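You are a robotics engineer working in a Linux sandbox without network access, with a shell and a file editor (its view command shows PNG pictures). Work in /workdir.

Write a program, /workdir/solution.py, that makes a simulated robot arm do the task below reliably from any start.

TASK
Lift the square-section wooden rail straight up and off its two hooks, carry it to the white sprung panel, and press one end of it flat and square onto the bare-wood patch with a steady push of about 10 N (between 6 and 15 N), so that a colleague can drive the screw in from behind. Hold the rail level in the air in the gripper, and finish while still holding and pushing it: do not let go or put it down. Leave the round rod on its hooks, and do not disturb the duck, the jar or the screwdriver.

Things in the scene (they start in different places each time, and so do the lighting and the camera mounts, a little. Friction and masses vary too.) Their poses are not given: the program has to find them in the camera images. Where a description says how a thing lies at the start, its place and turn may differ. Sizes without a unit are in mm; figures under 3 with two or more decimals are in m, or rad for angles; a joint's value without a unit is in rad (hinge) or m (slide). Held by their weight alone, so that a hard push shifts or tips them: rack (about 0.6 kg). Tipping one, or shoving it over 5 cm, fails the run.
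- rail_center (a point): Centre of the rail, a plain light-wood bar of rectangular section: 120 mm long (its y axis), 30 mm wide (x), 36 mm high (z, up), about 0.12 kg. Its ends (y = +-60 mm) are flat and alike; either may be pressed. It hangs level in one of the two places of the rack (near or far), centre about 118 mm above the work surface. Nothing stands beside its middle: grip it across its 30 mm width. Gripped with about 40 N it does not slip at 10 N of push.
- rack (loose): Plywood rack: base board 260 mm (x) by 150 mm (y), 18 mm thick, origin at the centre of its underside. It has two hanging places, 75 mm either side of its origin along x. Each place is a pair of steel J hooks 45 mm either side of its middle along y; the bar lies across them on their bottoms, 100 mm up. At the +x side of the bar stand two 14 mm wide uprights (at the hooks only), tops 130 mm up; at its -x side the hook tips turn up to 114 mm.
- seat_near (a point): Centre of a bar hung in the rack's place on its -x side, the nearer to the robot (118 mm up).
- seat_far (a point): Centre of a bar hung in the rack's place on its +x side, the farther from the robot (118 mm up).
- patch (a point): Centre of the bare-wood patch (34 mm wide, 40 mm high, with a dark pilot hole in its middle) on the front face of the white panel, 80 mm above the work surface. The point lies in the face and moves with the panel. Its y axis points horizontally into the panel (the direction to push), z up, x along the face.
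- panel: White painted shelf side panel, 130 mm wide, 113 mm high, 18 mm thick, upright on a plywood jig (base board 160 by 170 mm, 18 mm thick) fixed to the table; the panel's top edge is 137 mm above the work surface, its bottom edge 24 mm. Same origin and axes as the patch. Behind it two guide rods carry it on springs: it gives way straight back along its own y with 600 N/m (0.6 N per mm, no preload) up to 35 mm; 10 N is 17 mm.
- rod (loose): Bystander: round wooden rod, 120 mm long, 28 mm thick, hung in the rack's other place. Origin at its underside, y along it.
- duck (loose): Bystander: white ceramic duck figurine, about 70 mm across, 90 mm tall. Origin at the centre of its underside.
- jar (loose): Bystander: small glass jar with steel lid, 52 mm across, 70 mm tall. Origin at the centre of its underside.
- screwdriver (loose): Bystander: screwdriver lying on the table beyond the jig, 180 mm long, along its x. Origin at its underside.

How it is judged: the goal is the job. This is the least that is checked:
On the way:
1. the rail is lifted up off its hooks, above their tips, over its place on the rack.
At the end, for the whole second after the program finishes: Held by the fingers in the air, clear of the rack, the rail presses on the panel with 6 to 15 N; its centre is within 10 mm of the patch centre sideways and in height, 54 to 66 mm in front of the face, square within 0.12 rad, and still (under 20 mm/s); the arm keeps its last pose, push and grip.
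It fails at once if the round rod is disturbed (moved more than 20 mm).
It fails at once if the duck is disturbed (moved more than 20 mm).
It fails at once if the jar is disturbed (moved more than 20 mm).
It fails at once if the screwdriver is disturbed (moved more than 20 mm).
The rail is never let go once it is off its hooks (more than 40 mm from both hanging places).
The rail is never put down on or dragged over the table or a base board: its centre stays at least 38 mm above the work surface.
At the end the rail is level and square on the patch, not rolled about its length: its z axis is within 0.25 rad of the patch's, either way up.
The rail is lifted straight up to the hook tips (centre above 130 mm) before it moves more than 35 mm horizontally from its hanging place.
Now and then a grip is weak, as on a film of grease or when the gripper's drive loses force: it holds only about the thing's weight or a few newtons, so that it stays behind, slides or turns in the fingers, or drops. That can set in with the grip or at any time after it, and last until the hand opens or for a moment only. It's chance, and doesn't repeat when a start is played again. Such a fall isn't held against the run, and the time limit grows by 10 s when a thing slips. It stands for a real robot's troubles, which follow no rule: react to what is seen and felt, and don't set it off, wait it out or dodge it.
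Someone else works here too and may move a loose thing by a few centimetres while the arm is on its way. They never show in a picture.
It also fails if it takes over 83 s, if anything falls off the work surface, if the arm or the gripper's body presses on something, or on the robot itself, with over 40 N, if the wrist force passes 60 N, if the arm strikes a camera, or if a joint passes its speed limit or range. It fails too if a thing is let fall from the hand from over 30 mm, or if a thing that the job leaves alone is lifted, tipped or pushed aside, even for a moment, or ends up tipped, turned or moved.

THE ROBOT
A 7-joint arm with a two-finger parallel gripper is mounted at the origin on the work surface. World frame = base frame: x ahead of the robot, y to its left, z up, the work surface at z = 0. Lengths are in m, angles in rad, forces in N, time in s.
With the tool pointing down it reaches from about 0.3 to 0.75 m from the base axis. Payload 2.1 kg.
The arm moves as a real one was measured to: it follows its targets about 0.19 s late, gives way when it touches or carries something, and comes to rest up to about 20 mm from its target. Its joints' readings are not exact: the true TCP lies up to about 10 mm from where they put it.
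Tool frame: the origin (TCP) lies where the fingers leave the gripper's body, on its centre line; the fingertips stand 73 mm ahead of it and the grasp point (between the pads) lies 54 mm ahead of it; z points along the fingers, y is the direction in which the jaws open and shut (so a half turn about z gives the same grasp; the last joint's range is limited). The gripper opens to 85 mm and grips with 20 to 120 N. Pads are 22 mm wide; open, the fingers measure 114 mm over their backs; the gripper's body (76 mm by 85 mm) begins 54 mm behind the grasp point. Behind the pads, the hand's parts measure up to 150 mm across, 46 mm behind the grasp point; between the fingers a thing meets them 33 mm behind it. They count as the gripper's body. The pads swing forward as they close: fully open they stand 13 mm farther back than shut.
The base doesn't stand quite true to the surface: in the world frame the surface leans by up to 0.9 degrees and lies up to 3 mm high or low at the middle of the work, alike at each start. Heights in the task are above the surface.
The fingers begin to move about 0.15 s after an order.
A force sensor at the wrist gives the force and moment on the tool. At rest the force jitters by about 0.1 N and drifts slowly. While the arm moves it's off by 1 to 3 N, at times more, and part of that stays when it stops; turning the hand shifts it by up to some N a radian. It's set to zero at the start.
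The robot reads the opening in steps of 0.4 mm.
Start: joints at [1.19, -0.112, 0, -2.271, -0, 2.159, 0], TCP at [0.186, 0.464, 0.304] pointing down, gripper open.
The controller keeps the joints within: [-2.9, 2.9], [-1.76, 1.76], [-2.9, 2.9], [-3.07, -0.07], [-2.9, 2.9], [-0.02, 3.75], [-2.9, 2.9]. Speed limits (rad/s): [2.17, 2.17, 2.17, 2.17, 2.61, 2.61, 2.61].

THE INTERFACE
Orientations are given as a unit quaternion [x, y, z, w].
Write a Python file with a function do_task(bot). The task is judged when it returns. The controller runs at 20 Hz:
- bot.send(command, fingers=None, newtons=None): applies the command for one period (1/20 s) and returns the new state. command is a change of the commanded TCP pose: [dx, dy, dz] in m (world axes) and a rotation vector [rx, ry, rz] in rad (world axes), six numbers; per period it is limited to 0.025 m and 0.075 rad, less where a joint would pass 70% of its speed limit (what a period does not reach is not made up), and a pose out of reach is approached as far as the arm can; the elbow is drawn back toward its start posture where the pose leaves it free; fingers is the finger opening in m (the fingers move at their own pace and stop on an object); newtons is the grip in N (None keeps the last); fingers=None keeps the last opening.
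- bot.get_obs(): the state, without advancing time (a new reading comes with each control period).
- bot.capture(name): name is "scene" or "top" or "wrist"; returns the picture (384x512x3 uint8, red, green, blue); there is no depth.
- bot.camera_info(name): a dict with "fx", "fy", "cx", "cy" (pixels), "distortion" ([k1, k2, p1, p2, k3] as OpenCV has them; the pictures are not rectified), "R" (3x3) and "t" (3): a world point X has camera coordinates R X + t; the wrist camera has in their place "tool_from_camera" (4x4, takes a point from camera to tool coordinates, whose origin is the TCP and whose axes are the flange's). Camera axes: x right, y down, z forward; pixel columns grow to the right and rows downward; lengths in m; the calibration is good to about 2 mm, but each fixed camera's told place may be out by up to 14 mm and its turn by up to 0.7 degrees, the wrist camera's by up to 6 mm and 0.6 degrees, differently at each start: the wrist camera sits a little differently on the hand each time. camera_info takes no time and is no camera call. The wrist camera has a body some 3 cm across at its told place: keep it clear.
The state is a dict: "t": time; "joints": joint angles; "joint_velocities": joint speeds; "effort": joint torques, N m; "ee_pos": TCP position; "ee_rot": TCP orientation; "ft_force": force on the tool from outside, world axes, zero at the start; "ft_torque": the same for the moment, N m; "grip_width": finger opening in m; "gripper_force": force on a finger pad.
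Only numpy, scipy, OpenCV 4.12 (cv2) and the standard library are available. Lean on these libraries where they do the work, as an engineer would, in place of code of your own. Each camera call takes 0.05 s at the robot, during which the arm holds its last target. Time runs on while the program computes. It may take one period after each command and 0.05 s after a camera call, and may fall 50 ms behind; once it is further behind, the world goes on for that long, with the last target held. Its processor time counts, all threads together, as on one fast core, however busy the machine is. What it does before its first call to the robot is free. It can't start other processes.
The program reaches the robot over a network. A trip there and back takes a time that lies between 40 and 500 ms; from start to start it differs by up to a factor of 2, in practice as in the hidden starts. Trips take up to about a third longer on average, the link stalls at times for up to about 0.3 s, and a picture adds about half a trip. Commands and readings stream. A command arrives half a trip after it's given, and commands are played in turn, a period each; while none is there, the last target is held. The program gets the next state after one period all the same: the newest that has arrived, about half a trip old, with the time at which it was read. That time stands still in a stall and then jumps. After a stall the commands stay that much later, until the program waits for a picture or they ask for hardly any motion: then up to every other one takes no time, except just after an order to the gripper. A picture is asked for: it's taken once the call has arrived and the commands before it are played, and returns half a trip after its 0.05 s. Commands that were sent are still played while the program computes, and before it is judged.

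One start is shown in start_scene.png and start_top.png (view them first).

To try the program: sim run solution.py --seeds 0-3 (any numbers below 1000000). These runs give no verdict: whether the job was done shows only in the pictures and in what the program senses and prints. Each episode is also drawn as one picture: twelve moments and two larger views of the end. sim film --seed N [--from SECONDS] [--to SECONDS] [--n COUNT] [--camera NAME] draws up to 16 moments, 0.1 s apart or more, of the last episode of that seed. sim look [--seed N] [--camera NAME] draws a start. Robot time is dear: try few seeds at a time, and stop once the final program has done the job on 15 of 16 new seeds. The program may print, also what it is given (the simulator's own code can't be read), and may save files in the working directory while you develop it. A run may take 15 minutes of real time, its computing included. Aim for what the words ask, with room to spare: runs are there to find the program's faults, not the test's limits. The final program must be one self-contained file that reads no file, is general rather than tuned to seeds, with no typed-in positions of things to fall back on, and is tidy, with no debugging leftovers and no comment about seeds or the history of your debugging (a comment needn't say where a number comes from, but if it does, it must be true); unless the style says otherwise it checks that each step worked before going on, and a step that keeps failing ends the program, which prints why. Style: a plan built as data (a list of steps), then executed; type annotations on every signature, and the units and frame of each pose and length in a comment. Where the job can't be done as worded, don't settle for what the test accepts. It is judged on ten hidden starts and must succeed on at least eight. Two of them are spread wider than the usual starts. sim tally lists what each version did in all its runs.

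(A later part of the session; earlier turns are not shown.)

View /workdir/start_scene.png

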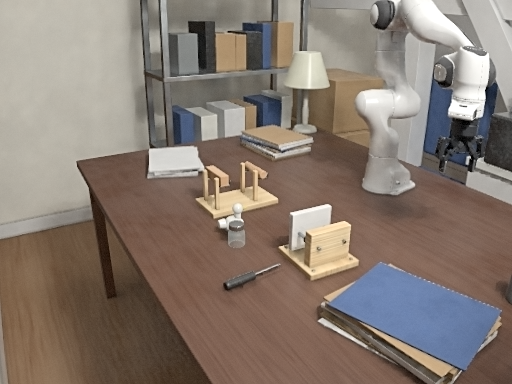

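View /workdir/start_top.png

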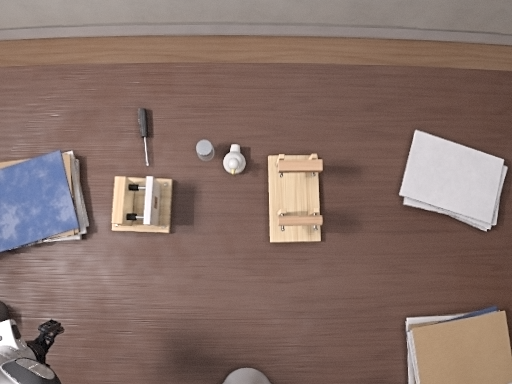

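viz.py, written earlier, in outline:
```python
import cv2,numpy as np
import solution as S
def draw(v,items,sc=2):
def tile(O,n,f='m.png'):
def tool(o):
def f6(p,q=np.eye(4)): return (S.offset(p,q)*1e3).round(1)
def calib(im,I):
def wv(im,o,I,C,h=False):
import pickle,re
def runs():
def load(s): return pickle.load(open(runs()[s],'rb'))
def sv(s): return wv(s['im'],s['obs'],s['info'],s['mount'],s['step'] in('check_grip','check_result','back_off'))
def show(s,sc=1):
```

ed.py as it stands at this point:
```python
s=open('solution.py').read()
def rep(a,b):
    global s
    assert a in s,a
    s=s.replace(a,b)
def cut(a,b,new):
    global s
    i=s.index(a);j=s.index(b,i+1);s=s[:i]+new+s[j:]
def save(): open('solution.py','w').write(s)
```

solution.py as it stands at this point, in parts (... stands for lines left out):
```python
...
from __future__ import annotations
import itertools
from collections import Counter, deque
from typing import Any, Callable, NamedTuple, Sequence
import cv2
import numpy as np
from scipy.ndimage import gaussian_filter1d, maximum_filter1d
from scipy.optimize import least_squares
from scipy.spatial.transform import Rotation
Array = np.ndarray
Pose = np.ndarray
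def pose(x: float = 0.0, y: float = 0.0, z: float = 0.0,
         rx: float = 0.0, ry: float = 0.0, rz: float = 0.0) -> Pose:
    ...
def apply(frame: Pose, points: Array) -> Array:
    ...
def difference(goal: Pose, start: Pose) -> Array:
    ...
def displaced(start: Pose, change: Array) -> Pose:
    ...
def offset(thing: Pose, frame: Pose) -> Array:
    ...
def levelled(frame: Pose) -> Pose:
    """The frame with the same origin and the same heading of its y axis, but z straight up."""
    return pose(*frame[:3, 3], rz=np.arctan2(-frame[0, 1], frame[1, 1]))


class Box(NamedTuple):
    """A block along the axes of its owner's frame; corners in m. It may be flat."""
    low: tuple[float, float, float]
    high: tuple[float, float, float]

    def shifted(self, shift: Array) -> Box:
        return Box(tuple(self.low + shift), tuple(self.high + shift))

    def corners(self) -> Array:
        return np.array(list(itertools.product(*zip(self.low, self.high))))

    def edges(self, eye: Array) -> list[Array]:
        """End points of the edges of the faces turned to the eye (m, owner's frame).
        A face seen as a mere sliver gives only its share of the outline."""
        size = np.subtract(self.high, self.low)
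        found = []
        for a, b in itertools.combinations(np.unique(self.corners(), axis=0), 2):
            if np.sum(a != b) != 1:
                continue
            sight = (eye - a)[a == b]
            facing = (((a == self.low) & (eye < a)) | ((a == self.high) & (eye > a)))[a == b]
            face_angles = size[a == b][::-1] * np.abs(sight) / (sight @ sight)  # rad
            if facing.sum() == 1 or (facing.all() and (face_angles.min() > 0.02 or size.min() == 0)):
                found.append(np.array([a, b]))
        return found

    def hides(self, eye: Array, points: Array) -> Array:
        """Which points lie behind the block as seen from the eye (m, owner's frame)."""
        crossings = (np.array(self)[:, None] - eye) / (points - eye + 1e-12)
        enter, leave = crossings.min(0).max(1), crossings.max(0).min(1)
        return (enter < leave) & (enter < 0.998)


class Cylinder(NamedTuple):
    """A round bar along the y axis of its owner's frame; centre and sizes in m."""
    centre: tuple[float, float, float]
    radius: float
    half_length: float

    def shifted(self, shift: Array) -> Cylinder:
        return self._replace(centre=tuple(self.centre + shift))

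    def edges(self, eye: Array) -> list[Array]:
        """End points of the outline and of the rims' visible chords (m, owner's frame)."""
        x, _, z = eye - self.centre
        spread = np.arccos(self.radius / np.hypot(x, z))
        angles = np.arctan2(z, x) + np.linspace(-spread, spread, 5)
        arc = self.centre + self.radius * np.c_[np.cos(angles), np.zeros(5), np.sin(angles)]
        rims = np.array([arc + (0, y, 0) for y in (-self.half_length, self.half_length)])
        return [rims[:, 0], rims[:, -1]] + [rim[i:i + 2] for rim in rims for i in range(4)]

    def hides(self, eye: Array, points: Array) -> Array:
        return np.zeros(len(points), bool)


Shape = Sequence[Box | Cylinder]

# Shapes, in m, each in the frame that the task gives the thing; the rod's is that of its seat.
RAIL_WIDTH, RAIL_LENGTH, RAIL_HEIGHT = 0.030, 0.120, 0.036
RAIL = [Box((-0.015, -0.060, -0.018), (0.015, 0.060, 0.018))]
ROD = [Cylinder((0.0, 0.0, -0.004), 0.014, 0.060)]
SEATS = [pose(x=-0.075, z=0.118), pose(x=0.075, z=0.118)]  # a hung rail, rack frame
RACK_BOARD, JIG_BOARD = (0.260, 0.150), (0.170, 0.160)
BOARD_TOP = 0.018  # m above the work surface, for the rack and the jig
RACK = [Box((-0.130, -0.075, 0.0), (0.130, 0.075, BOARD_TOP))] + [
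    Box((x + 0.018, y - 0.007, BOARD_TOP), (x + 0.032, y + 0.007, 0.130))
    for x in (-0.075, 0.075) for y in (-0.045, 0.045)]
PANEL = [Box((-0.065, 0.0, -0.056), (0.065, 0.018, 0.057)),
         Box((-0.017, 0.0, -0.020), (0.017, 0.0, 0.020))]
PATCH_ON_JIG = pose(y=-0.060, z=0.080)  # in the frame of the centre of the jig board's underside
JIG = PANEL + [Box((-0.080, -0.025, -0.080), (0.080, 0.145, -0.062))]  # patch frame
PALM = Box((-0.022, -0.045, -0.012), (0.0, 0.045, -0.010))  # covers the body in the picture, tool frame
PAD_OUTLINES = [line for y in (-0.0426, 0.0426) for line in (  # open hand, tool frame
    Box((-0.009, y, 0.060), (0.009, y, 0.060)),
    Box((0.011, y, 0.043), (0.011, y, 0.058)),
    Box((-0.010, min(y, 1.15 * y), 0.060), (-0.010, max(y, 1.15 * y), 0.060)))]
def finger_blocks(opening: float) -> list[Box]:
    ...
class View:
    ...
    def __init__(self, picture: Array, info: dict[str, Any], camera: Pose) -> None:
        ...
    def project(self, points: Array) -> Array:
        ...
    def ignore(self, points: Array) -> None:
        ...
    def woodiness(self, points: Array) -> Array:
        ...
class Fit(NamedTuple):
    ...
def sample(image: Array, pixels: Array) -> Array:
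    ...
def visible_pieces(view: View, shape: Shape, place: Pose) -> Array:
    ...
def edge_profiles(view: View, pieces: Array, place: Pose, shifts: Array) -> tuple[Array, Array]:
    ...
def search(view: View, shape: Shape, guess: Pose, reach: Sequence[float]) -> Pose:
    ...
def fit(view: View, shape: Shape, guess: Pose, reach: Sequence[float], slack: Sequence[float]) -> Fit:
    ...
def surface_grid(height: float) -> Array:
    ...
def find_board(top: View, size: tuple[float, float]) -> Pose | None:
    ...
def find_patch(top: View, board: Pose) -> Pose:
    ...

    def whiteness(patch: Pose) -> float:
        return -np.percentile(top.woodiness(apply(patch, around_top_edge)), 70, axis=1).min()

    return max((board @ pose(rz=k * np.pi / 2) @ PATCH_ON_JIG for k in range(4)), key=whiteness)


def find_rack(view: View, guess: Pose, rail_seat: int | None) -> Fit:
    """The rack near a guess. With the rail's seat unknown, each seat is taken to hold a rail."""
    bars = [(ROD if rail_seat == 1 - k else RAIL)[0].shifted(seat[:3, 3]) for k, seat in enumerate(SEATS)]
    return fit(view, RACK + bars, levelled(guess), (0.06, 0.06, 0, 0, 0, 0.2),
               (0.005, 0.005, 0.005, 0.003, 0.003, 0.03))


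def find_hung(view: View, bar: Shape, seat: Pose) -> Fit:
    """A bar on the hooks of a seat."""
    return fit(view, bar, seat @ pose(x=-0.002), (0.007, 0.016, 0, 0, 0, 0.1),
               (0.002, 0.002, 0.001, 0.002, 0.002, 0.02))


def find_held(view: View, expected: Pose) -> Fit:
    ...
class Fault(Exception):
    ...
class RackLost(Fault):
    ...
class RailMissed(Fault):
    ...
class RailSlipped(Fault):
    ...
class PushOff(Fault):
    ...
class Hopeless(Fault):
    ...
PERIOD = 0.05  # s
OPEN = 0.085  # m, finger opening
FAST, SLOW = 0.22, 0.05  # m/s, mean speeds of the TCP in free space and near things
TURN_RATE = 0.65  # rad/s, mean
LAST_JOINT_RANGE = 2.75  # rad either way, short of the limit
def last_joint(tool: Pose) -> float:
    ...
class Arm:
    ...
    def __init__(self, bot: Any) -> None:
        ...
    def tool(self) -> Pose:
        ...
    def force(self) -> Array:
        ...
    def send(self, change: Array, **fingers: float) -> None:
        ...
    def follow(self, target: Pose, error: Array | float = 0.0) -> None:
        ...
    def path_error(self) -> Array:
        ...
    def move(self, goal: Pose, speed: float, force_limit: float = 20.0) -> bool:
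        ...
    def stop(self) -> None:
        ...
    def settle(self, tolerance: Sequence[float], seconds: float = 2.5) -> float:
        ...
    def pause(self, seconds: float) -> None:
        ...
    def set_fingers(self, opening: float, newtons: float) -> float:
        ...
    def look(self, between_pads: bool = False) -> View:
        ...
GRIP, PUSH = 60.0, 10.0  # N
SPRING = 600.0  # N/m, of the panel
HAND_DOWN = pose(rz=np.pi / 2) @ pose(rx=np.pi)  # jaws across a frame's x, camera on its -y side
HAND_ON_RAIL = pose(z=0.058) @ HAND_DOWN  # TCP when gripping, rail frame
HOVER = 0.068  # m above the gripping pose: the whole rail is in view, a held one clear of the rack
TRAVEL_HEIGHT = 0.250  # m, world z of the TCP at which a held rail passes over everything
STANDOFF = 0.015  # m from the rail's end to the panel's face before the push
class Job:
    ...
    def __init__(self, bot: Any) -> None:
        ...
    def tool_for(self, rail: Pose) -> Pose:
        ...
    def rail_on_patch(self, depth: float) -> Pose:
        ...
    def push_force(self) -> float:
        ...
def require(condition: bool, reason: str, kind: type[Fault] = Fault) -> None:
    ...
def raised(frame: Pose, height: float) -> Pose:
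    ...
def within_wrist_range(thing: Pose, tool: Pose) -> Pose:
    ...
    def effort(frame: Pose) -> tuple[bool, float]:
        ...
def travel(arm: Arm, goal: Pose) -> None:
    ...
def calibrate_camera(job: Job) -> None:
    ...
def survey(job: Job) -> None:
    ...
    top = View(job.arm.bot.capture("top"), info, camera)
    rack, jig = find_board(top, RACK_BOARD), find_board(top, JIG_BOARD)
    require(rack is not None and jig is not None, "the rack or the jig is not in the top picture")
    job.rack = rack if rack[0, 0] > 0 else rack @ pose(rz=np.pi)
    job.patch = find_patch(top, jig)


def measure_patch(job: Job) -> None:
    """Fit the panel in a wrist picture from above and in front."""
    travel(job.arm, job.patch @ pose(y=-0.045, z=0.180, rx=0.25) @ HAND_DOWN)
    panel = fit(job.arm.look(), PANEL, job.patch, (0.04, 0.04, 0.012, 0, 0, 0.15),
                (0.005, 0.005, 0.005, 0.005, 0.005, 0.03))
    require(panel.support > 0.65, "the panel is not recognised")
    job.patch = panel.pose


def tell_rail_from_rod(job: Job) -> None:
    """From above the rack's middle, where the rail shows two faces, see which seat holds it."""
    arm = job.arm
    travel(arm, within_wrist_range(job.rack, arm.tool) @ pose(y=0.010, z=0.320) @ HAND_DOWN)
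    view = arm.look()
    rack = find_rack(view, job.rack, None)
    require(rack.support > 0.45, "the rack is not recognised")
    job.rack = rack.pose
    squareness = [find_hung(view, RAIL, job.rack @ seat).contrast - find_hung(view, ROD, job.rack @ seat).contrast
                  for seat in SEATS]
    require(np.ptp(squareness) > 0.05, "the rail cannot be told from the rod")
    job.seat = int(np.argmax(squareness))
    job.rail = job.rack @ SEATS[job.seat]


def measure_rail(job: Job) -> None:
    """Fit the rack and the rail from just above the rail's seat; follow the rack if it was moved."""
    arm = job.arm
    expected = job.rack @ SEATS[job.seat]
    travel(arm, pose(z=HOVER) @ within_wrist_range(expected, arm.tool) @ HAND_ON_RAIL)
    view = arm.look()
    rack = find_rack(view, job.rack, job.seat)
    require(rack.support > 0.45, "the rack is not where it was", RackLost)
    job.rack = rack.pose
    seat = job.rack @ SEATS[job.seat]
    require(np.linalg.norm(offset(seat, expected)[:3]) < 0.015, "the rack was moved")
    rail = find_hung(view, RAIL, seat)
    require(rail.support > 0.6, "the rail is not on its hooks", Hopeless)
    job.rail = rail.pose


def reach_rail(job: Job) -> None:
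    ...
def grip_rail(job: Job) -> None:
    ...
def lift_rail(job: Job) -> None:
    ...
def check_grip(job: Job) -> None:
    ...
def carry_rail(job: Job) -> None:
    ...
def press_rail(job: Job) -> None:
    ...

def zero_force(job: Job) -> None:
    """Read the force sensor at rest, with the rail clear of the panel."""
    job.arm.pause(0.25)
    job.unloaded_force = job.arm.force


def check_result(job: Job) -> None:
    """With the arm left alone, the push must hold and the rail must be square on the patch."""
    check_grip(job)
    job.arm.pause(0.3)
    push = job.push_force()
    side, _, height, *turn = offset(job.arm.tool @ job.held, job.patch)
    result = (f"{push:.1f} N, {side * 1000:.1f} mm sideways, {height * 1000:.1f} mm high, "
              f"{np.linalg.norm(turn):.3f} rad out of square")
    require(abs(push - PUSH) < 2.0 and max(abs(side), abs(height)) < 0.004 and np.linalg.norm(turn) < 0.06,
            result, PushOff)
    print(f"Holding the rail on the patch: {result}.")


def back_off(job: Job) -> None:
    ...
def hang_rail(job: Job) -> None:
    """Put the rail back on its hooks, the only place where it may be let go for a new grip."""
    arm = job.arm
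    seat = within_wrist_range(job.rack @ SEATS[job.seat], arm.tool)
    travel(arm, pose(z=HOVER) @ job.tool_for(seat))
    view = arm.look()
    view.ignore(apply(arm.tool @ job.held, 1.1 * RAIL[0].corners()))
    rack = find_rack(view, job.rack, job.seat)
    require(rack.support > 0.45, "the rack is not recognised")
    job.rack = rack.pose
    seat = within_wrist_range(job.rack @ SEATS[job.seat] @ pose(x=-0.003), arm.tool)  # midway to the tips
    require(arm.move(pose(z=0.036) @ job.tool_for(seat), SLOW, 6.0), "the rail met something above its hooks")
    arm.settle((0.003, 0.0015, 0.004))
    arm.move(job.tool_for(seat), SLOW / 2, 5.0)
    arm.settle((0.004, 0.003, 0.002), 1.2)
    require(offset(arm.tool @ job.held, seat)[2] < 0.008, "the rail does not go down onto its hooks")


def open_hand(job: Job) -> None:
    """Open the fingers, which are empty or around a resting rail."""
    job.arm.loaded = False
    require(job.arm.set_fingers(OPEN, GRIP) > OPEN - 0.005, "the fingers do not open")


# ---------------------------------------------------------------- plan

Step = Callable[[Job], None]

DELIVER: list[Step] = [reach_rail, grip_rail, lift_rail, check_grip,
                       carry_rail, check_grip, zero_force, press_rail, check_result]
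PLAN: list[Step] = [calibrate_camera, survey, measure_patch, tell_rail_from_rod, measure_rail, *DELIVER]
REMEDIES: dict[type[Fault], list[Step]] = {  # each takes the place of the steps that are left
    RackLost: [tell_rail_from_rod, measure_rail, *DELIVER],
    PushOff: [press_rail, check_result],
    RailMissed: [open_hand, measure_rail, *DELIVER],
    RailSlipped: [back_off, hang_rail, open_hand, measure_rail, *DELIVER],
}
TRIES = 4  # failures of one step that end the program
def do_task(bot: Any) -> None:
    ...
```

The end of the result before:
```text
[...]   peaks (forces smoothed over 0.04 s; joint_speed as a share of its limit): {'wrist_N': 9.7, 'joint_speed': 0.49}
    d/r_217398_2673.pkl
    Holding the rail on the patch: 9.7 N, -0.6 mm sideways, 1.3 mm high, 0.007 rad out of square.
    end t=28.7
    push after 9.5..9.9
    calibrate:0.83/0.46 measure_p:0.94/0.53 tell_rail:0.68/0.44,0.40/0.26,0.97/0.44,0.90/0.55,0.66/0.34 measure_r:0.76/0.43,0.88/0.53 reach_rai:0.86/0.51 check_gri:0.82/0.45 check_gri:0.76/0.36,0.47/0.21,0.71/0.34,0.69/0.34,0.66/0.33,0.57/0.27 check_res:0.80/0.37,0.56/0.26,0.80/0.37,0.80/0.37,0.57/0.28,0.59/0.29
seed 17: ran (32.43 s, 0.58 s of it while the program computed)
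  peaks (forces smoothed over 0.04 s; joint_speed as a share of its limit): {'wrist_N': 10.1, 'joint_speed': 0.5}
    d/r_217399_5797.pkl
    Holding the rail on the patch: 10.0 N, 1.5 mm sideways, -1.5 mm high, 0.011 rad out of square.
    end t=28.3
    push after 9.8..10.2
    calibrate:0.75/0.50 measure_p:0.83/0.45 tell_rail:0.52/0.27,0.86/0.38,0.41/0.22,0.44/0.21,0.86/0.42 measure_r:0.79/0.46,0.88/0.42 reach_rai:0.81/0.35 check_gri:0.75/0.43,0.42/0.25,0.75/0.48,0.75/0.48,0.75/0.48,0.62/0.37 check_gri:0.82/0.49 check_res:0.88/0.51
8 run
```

```bash
cd /workdir; cat > t7.py <<'E'
from viz import *;import sys
O=[]
for k in (14,10,13,1,15,17):
    s=[s for s in load(k)['shots'] if s['step'].startswith('tell')][0]
    F=s['fits'];O.append(draw(sv(s),[([getattr(S,n)(*p) for n,p in f[0]],f[1]) for f in (F[0],F[2],F[4])])[:600,100:900])
tile(O,2)
E
python3 t7.py; cp pics/film_*_14.png w.png
```

View /workdir/m.png

View /workdir/w.png

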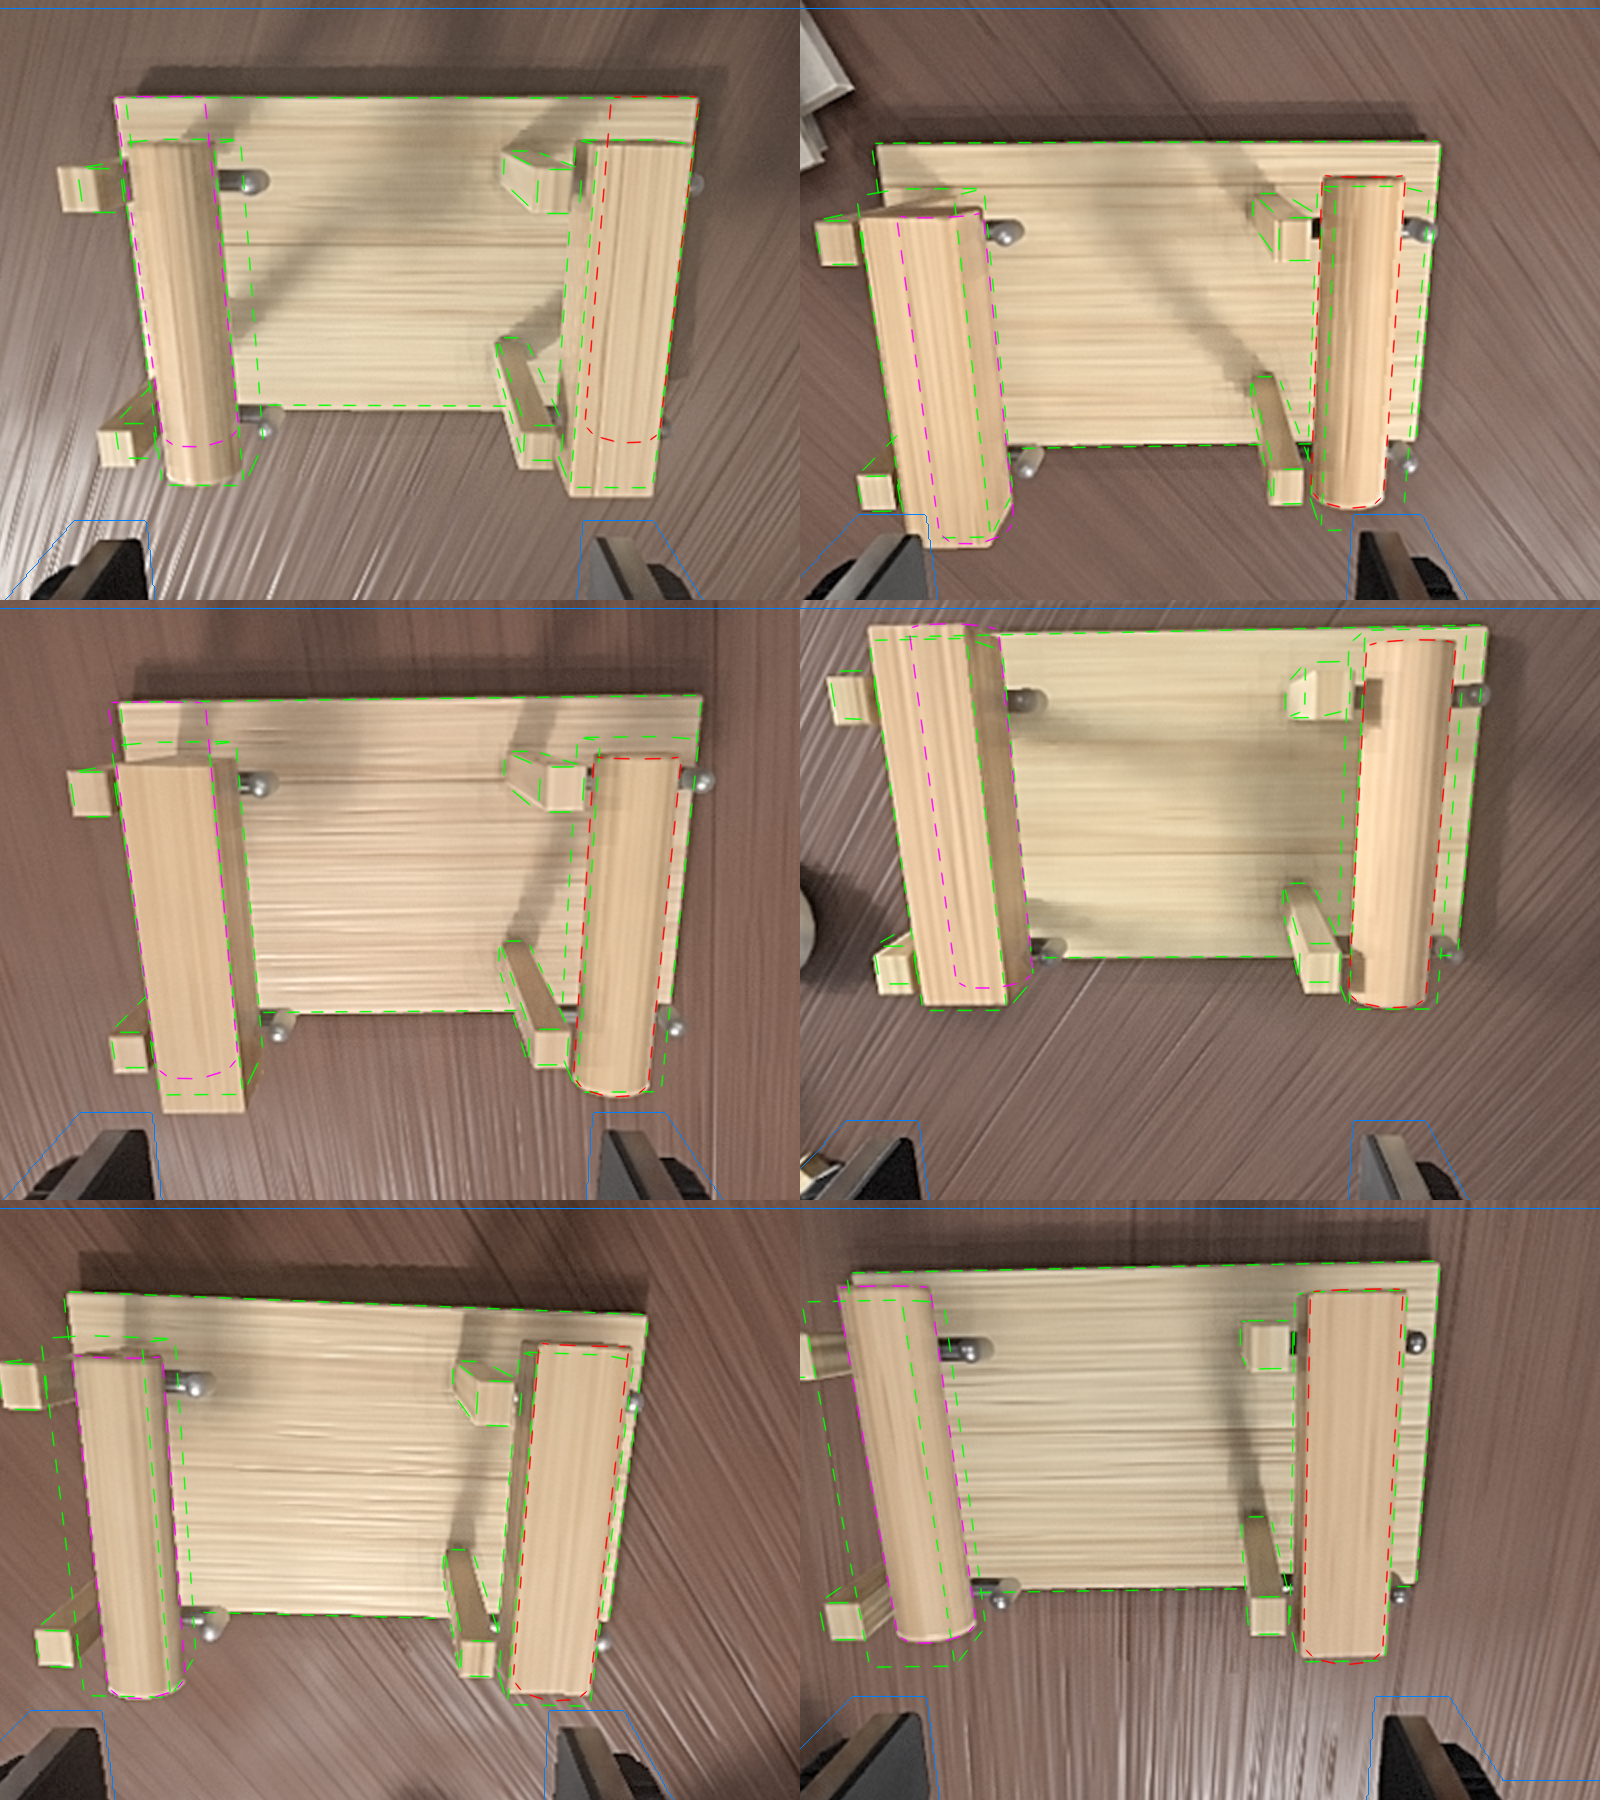

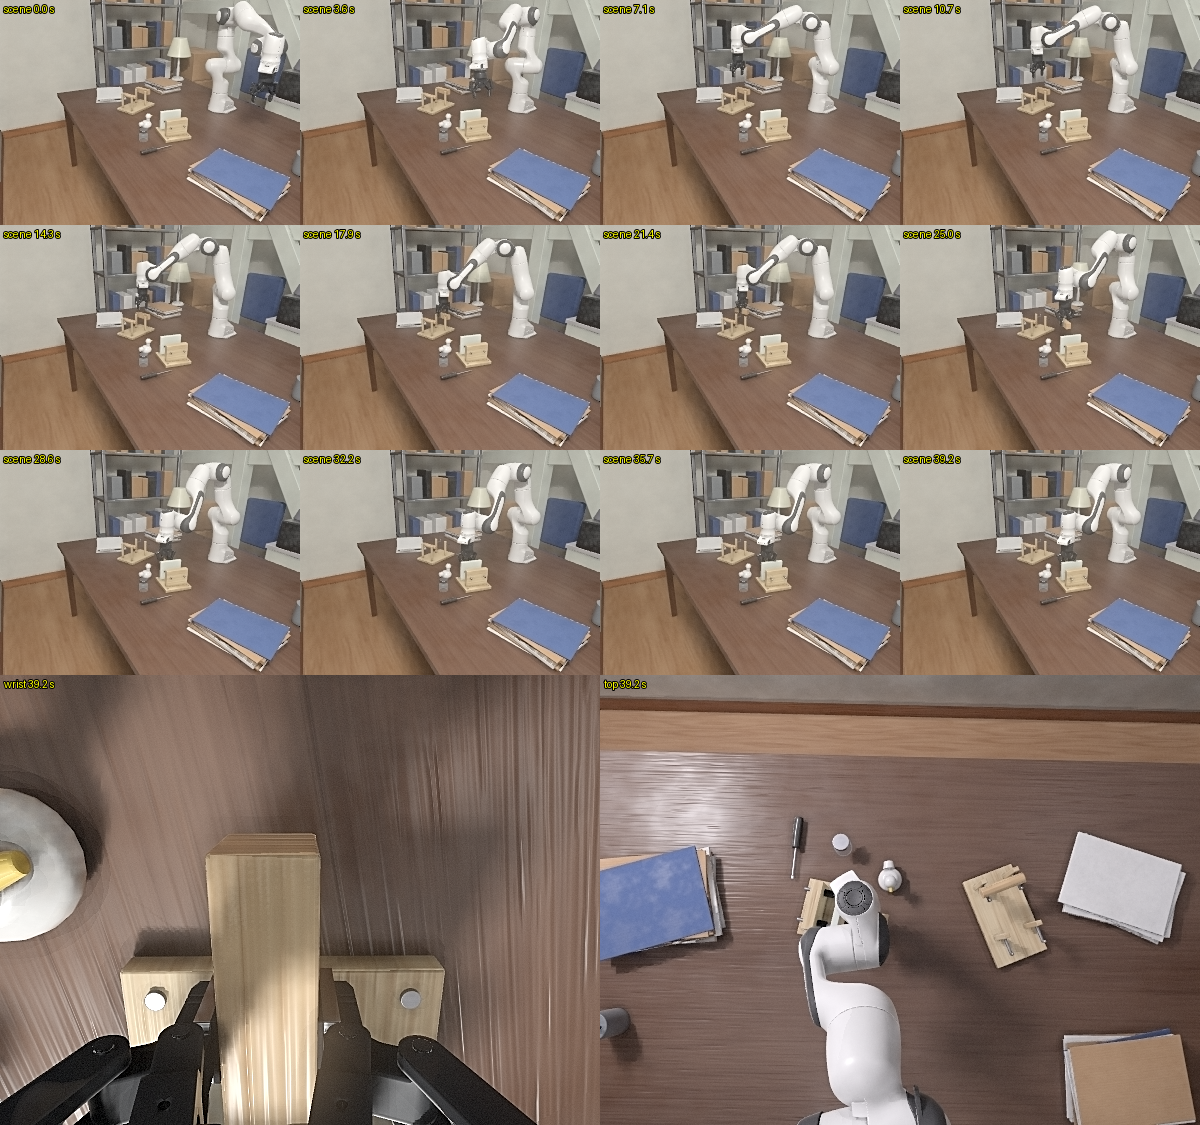

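```bash
cd /workdir; python3 - <<'E'
from ed import *
rep('''class Cylinder''','''class Cover(Box):
    """A block that hides what is behind it, but whose own edges are not looked for."""

    def edges(self, eye: Array) -> list[Array]:
        return []


class Cylinder''')
cut('def find_rack','def find_hung','''def find_rack(view: View, guess: Pose) -> Fit:
    """The rack near a guess, whatever hangs in it."""
    slack = (0.005, 0.005, 0.005, 0.003, 0.003, 0.03)
    rough = search(view, RACK, levelled(guess), (0.06, 0.06, 0, 0, 0, 0.2))
    return fit(view, RACK, rough, (0.006, 0.004, 0.008, 0, 0, 0.015), slack)


def silhouette_match(view: View, rack: Pose, seat: Pose, bar: Shape) -> float:
    """How well a bar in a seat (rack frame) explains the wood seen against the table beyond the rack:
    the wood that it covers less the table that it covers (px), at its best place on the hooks."""
    def filled(points: Array) -> Array:
        hull = cv2.convexHull(np.rint(view.project(points)).astype(np.int32))
        return cv2.fillConvexPoly(np.zeros_like(view.usable), hull, 1)

    parts = [filled(apply(rack, part.corners())) for part in RACK if not isinstance(part, Cover)]
    beyond = (view.usable > 0) & ~np.any(parts, axis=0)
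    wood = view.rgb[..., 1].astype(np.float32) - view.rgb[..., 2]
    level = (np.median(wood[parts[0] > 0]) + np.median(wood[beyond])) / 2
    votes = np.sign(wood - level) * beyond
    outline = np.concatenate(bar[0].edges(apply(np.linalg.inv(rack @ seat), view.camera[:3, 3])))
    return max(float(np.sum(votes * filled(apply(rack @ seat @ pose(x, y), outline))))
               for x in np.linspace(-0.008, 0.004, 7) for y in np.linspace(-0.012, 0.012, 13))


''')
rep('''for y in (-0.045, 0.045)]''','''for y in (-0.045, 0.045)] + [
    Cover((x - 0.017, -0.064, 0.100), (x + 0.015, 0.064, 0.135)) for x in (-0.075, 0.075)]''')
cut('    def shifted(self, shift: Array) -> Box','    def corners','')
cut('    def shifted(self, shift: Array) -> Cyl','    def edges','')
rep("job.rack, None)","job.rack)");rep("job.rack, job.seat)","job.rack)")
save()
E
cat > t7.py <<'E'
from viz import *;from solution import *;import sys,time
O=[]
for k in (list(map(int,sys.argv[1:])) or runs()):
    D=load(k);g=lambda n,i=0:[s for s in D['shots'] if s['step'].startswith(n)][i]
    s=g('tell');v=sv(s);r=find_rack(v,s['job']['rack']);t=time.process_time()
    M=[[silhouette_match(v,r.pose,x,b) for b in (RAIL,ROD)] for x in SEATS];t=time.process_time()-t
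    O.append(draw(v,[(RACK,r.pose)],1))
    s2=g('measure_rail');r2=find_rack(sv(s2),r.pose)
    bad=[]
    for vv,rr in((v,r),(sv(s2),r2)):
      n=0
      for d in ((.045,0,.1),(-.045,0,0),(0,.045,-.1),(0,-.045,0),(.03,.03,.15),(-.03,-.03,-.15)):
        q=find_rack(vv,rr.pose@pose(d[0],d[1],rz=d[2]))
        if np.abs(f6(q.pose,rr.pose)[:2]).max()>3: bad.append((vv is v,round(q.support,2)))
    print(k,s2['job']['seat'],M,[round((a-b)/max(a,b),2) for a,b in M],'%.2f %.2f %.2f'%(r.support,r2.support,t),f6(r2.pose,r.pose)[:3],bad)
    if not any(s['step']=='check_result' for s in D['shots']): continue
    s=g('measure_patch');P=s['after']['patch'];sh=[JIG[2],Cover(*PANEL[0]),Cover((-.1,0,-.08),(.1,.2,-.05))];a=(.008,.008,.008,0,0,.02),(.003,.003,.003,1e-4,1e-4,.02)
    b1=fit(sv(s),sh,P,(.002,.002,0,0,0,0),(.003,.003,1e-5,1e-4,1e-4,.02));s=g('check_result');v=wv(s['im'],s['obs'],s['info'],s['mount']);v.ignore(apply(tool(s['obs'])@s['job']['held'],1.1*RAIL[0].corners()))
    b2=fit(v,sh,P,*a);print('      board',f6(b1.pose,P)[:2],f6(b2.pose,b1.pose),round(b2.support,2),'width',s['obs']['grip_width'])
tile(O[:16],4)
E
python3 t7.py
```

View /workdir/m.png

```text
0 1 [[1024.0, 1260.0], [2353.0, 1732.0]] [-0.19, 0.26] 0.83 0.83 0.19 [1.4 0.2 0.4] []
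      board [ 0.7 -5. ] [ -2.4  -0.8   1.6   0.    0.  -15. ] 0.69 width 0.02928
7 1 [[1053.0, 1299.0], [2439.0, 1638.0]] [-0.19, 0.33] 0.83 0.85 0.18 [ 2.3 -1.4  1.6] [(True, 0.58)]
      board [ 0.3 -5.7] [-1.1 -0.2  1.5 -0.   0.  -3.3] 0.97 width 0.02928
1 1 [[600.0, 825.0], [2367.0, 1379.0]] [-0.27, 0.42] 0.82 0.84 0.18 [ 0.7 -1.7  0.9] [(True, 0.57), (True, 0.54), (True, 0.54), (False, 0.42)]
      board [ 0.3 -5.8] [-1.3 -1.5  0.8  0.   0.  -7. ] 0.73 width 0.02928
10 1 [[846.0, 1060.0], [3002.0, 2080.0]] [-0.2, 0.31] 0.81 0.78 0.17 [ 1.2 -0.2  0.8] [(True, 0.59), (True, 0.53)]
      board [ 0.5 -4.8] [ -1.7  -2.3   1.4  -0.    0.  -11. ] 0.85 width 0.02928
11 0 [[2160.0, 1840.0], [480.0, 1219.0]] [0.15, -0.61] 0.81 0.79 0.18 [-0.7 -0.5  2.8] []
      board [-0.3  0.8] [  0.5  -5.7   1.4   0.    0.  -10.4] 0.75 width 0.02928
12 1 [[730.0, 894.0], [2933.0, 2113.0]] [-0.18, 0.28] 0.82 0.85 0.19 [ 0.5 -0.8  0.7] [(True, 0.55), (True, 0.55)]
      board [1.3 0.1] [-2.9 -4.4 -4.9  0.   0.  -4.4] 0.74 width 0.02928
13 1 [[1283.0, 1513.0], [2619.0, 1698.0]] [-0.15, 0.35] 0.83 0.83 0.18 [ 1.  -3.   2.3] [(True, 0.51)]
      board [ 0.5 -5.9] [-0.5  1.4  1.9  0.  -0.   3.5] 0.76 width 0.02928
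14 0 [[1924.0, 1637.0], [710.0, 1193.0]] [0.15, -0.4] 0.79 0.78 0.17 [0.4 2.4 0.4] [(True, 0.59), (False, 0.69)]
      board [ 0.8 -5.5] [-1.3  0.1  1.6 -0.   0.  -5.3] 0.88 width 0.02928
15 0 [[1507.0, 1312.0], [782.0, 1512.0]] [0.13, -0.48] 0.82 0.78 0.19 [-0.5 -1.3  4. ] []
      board [ 0.7 -5.7] [-1.4 -1.6  2.   0.  -0.   4.7] 0.78 width 0.02928
16 1 [[867.0, 1065.0], [3360.0, 2442.0]] [-0.19, 0.27] 0.84 0.82 0.19 [ 0.5 -1.2  1. ] []
      board [0.2 1.9] [-0.5 -8.8  0.6  0.   0.  -6.3] 0.81 width 0.02928
17 0 [[1445.0, 1291.0], [498.0, 1305.0]] [0.11, -0.62] 0.84 0.83 0.20 [ 0.1 -0.6  1. ] []
      board [-0.4 -5.3] [ 0.2 -2.5  1.1 -0.   0.  -7.6] 1.0 width 0.02928
```

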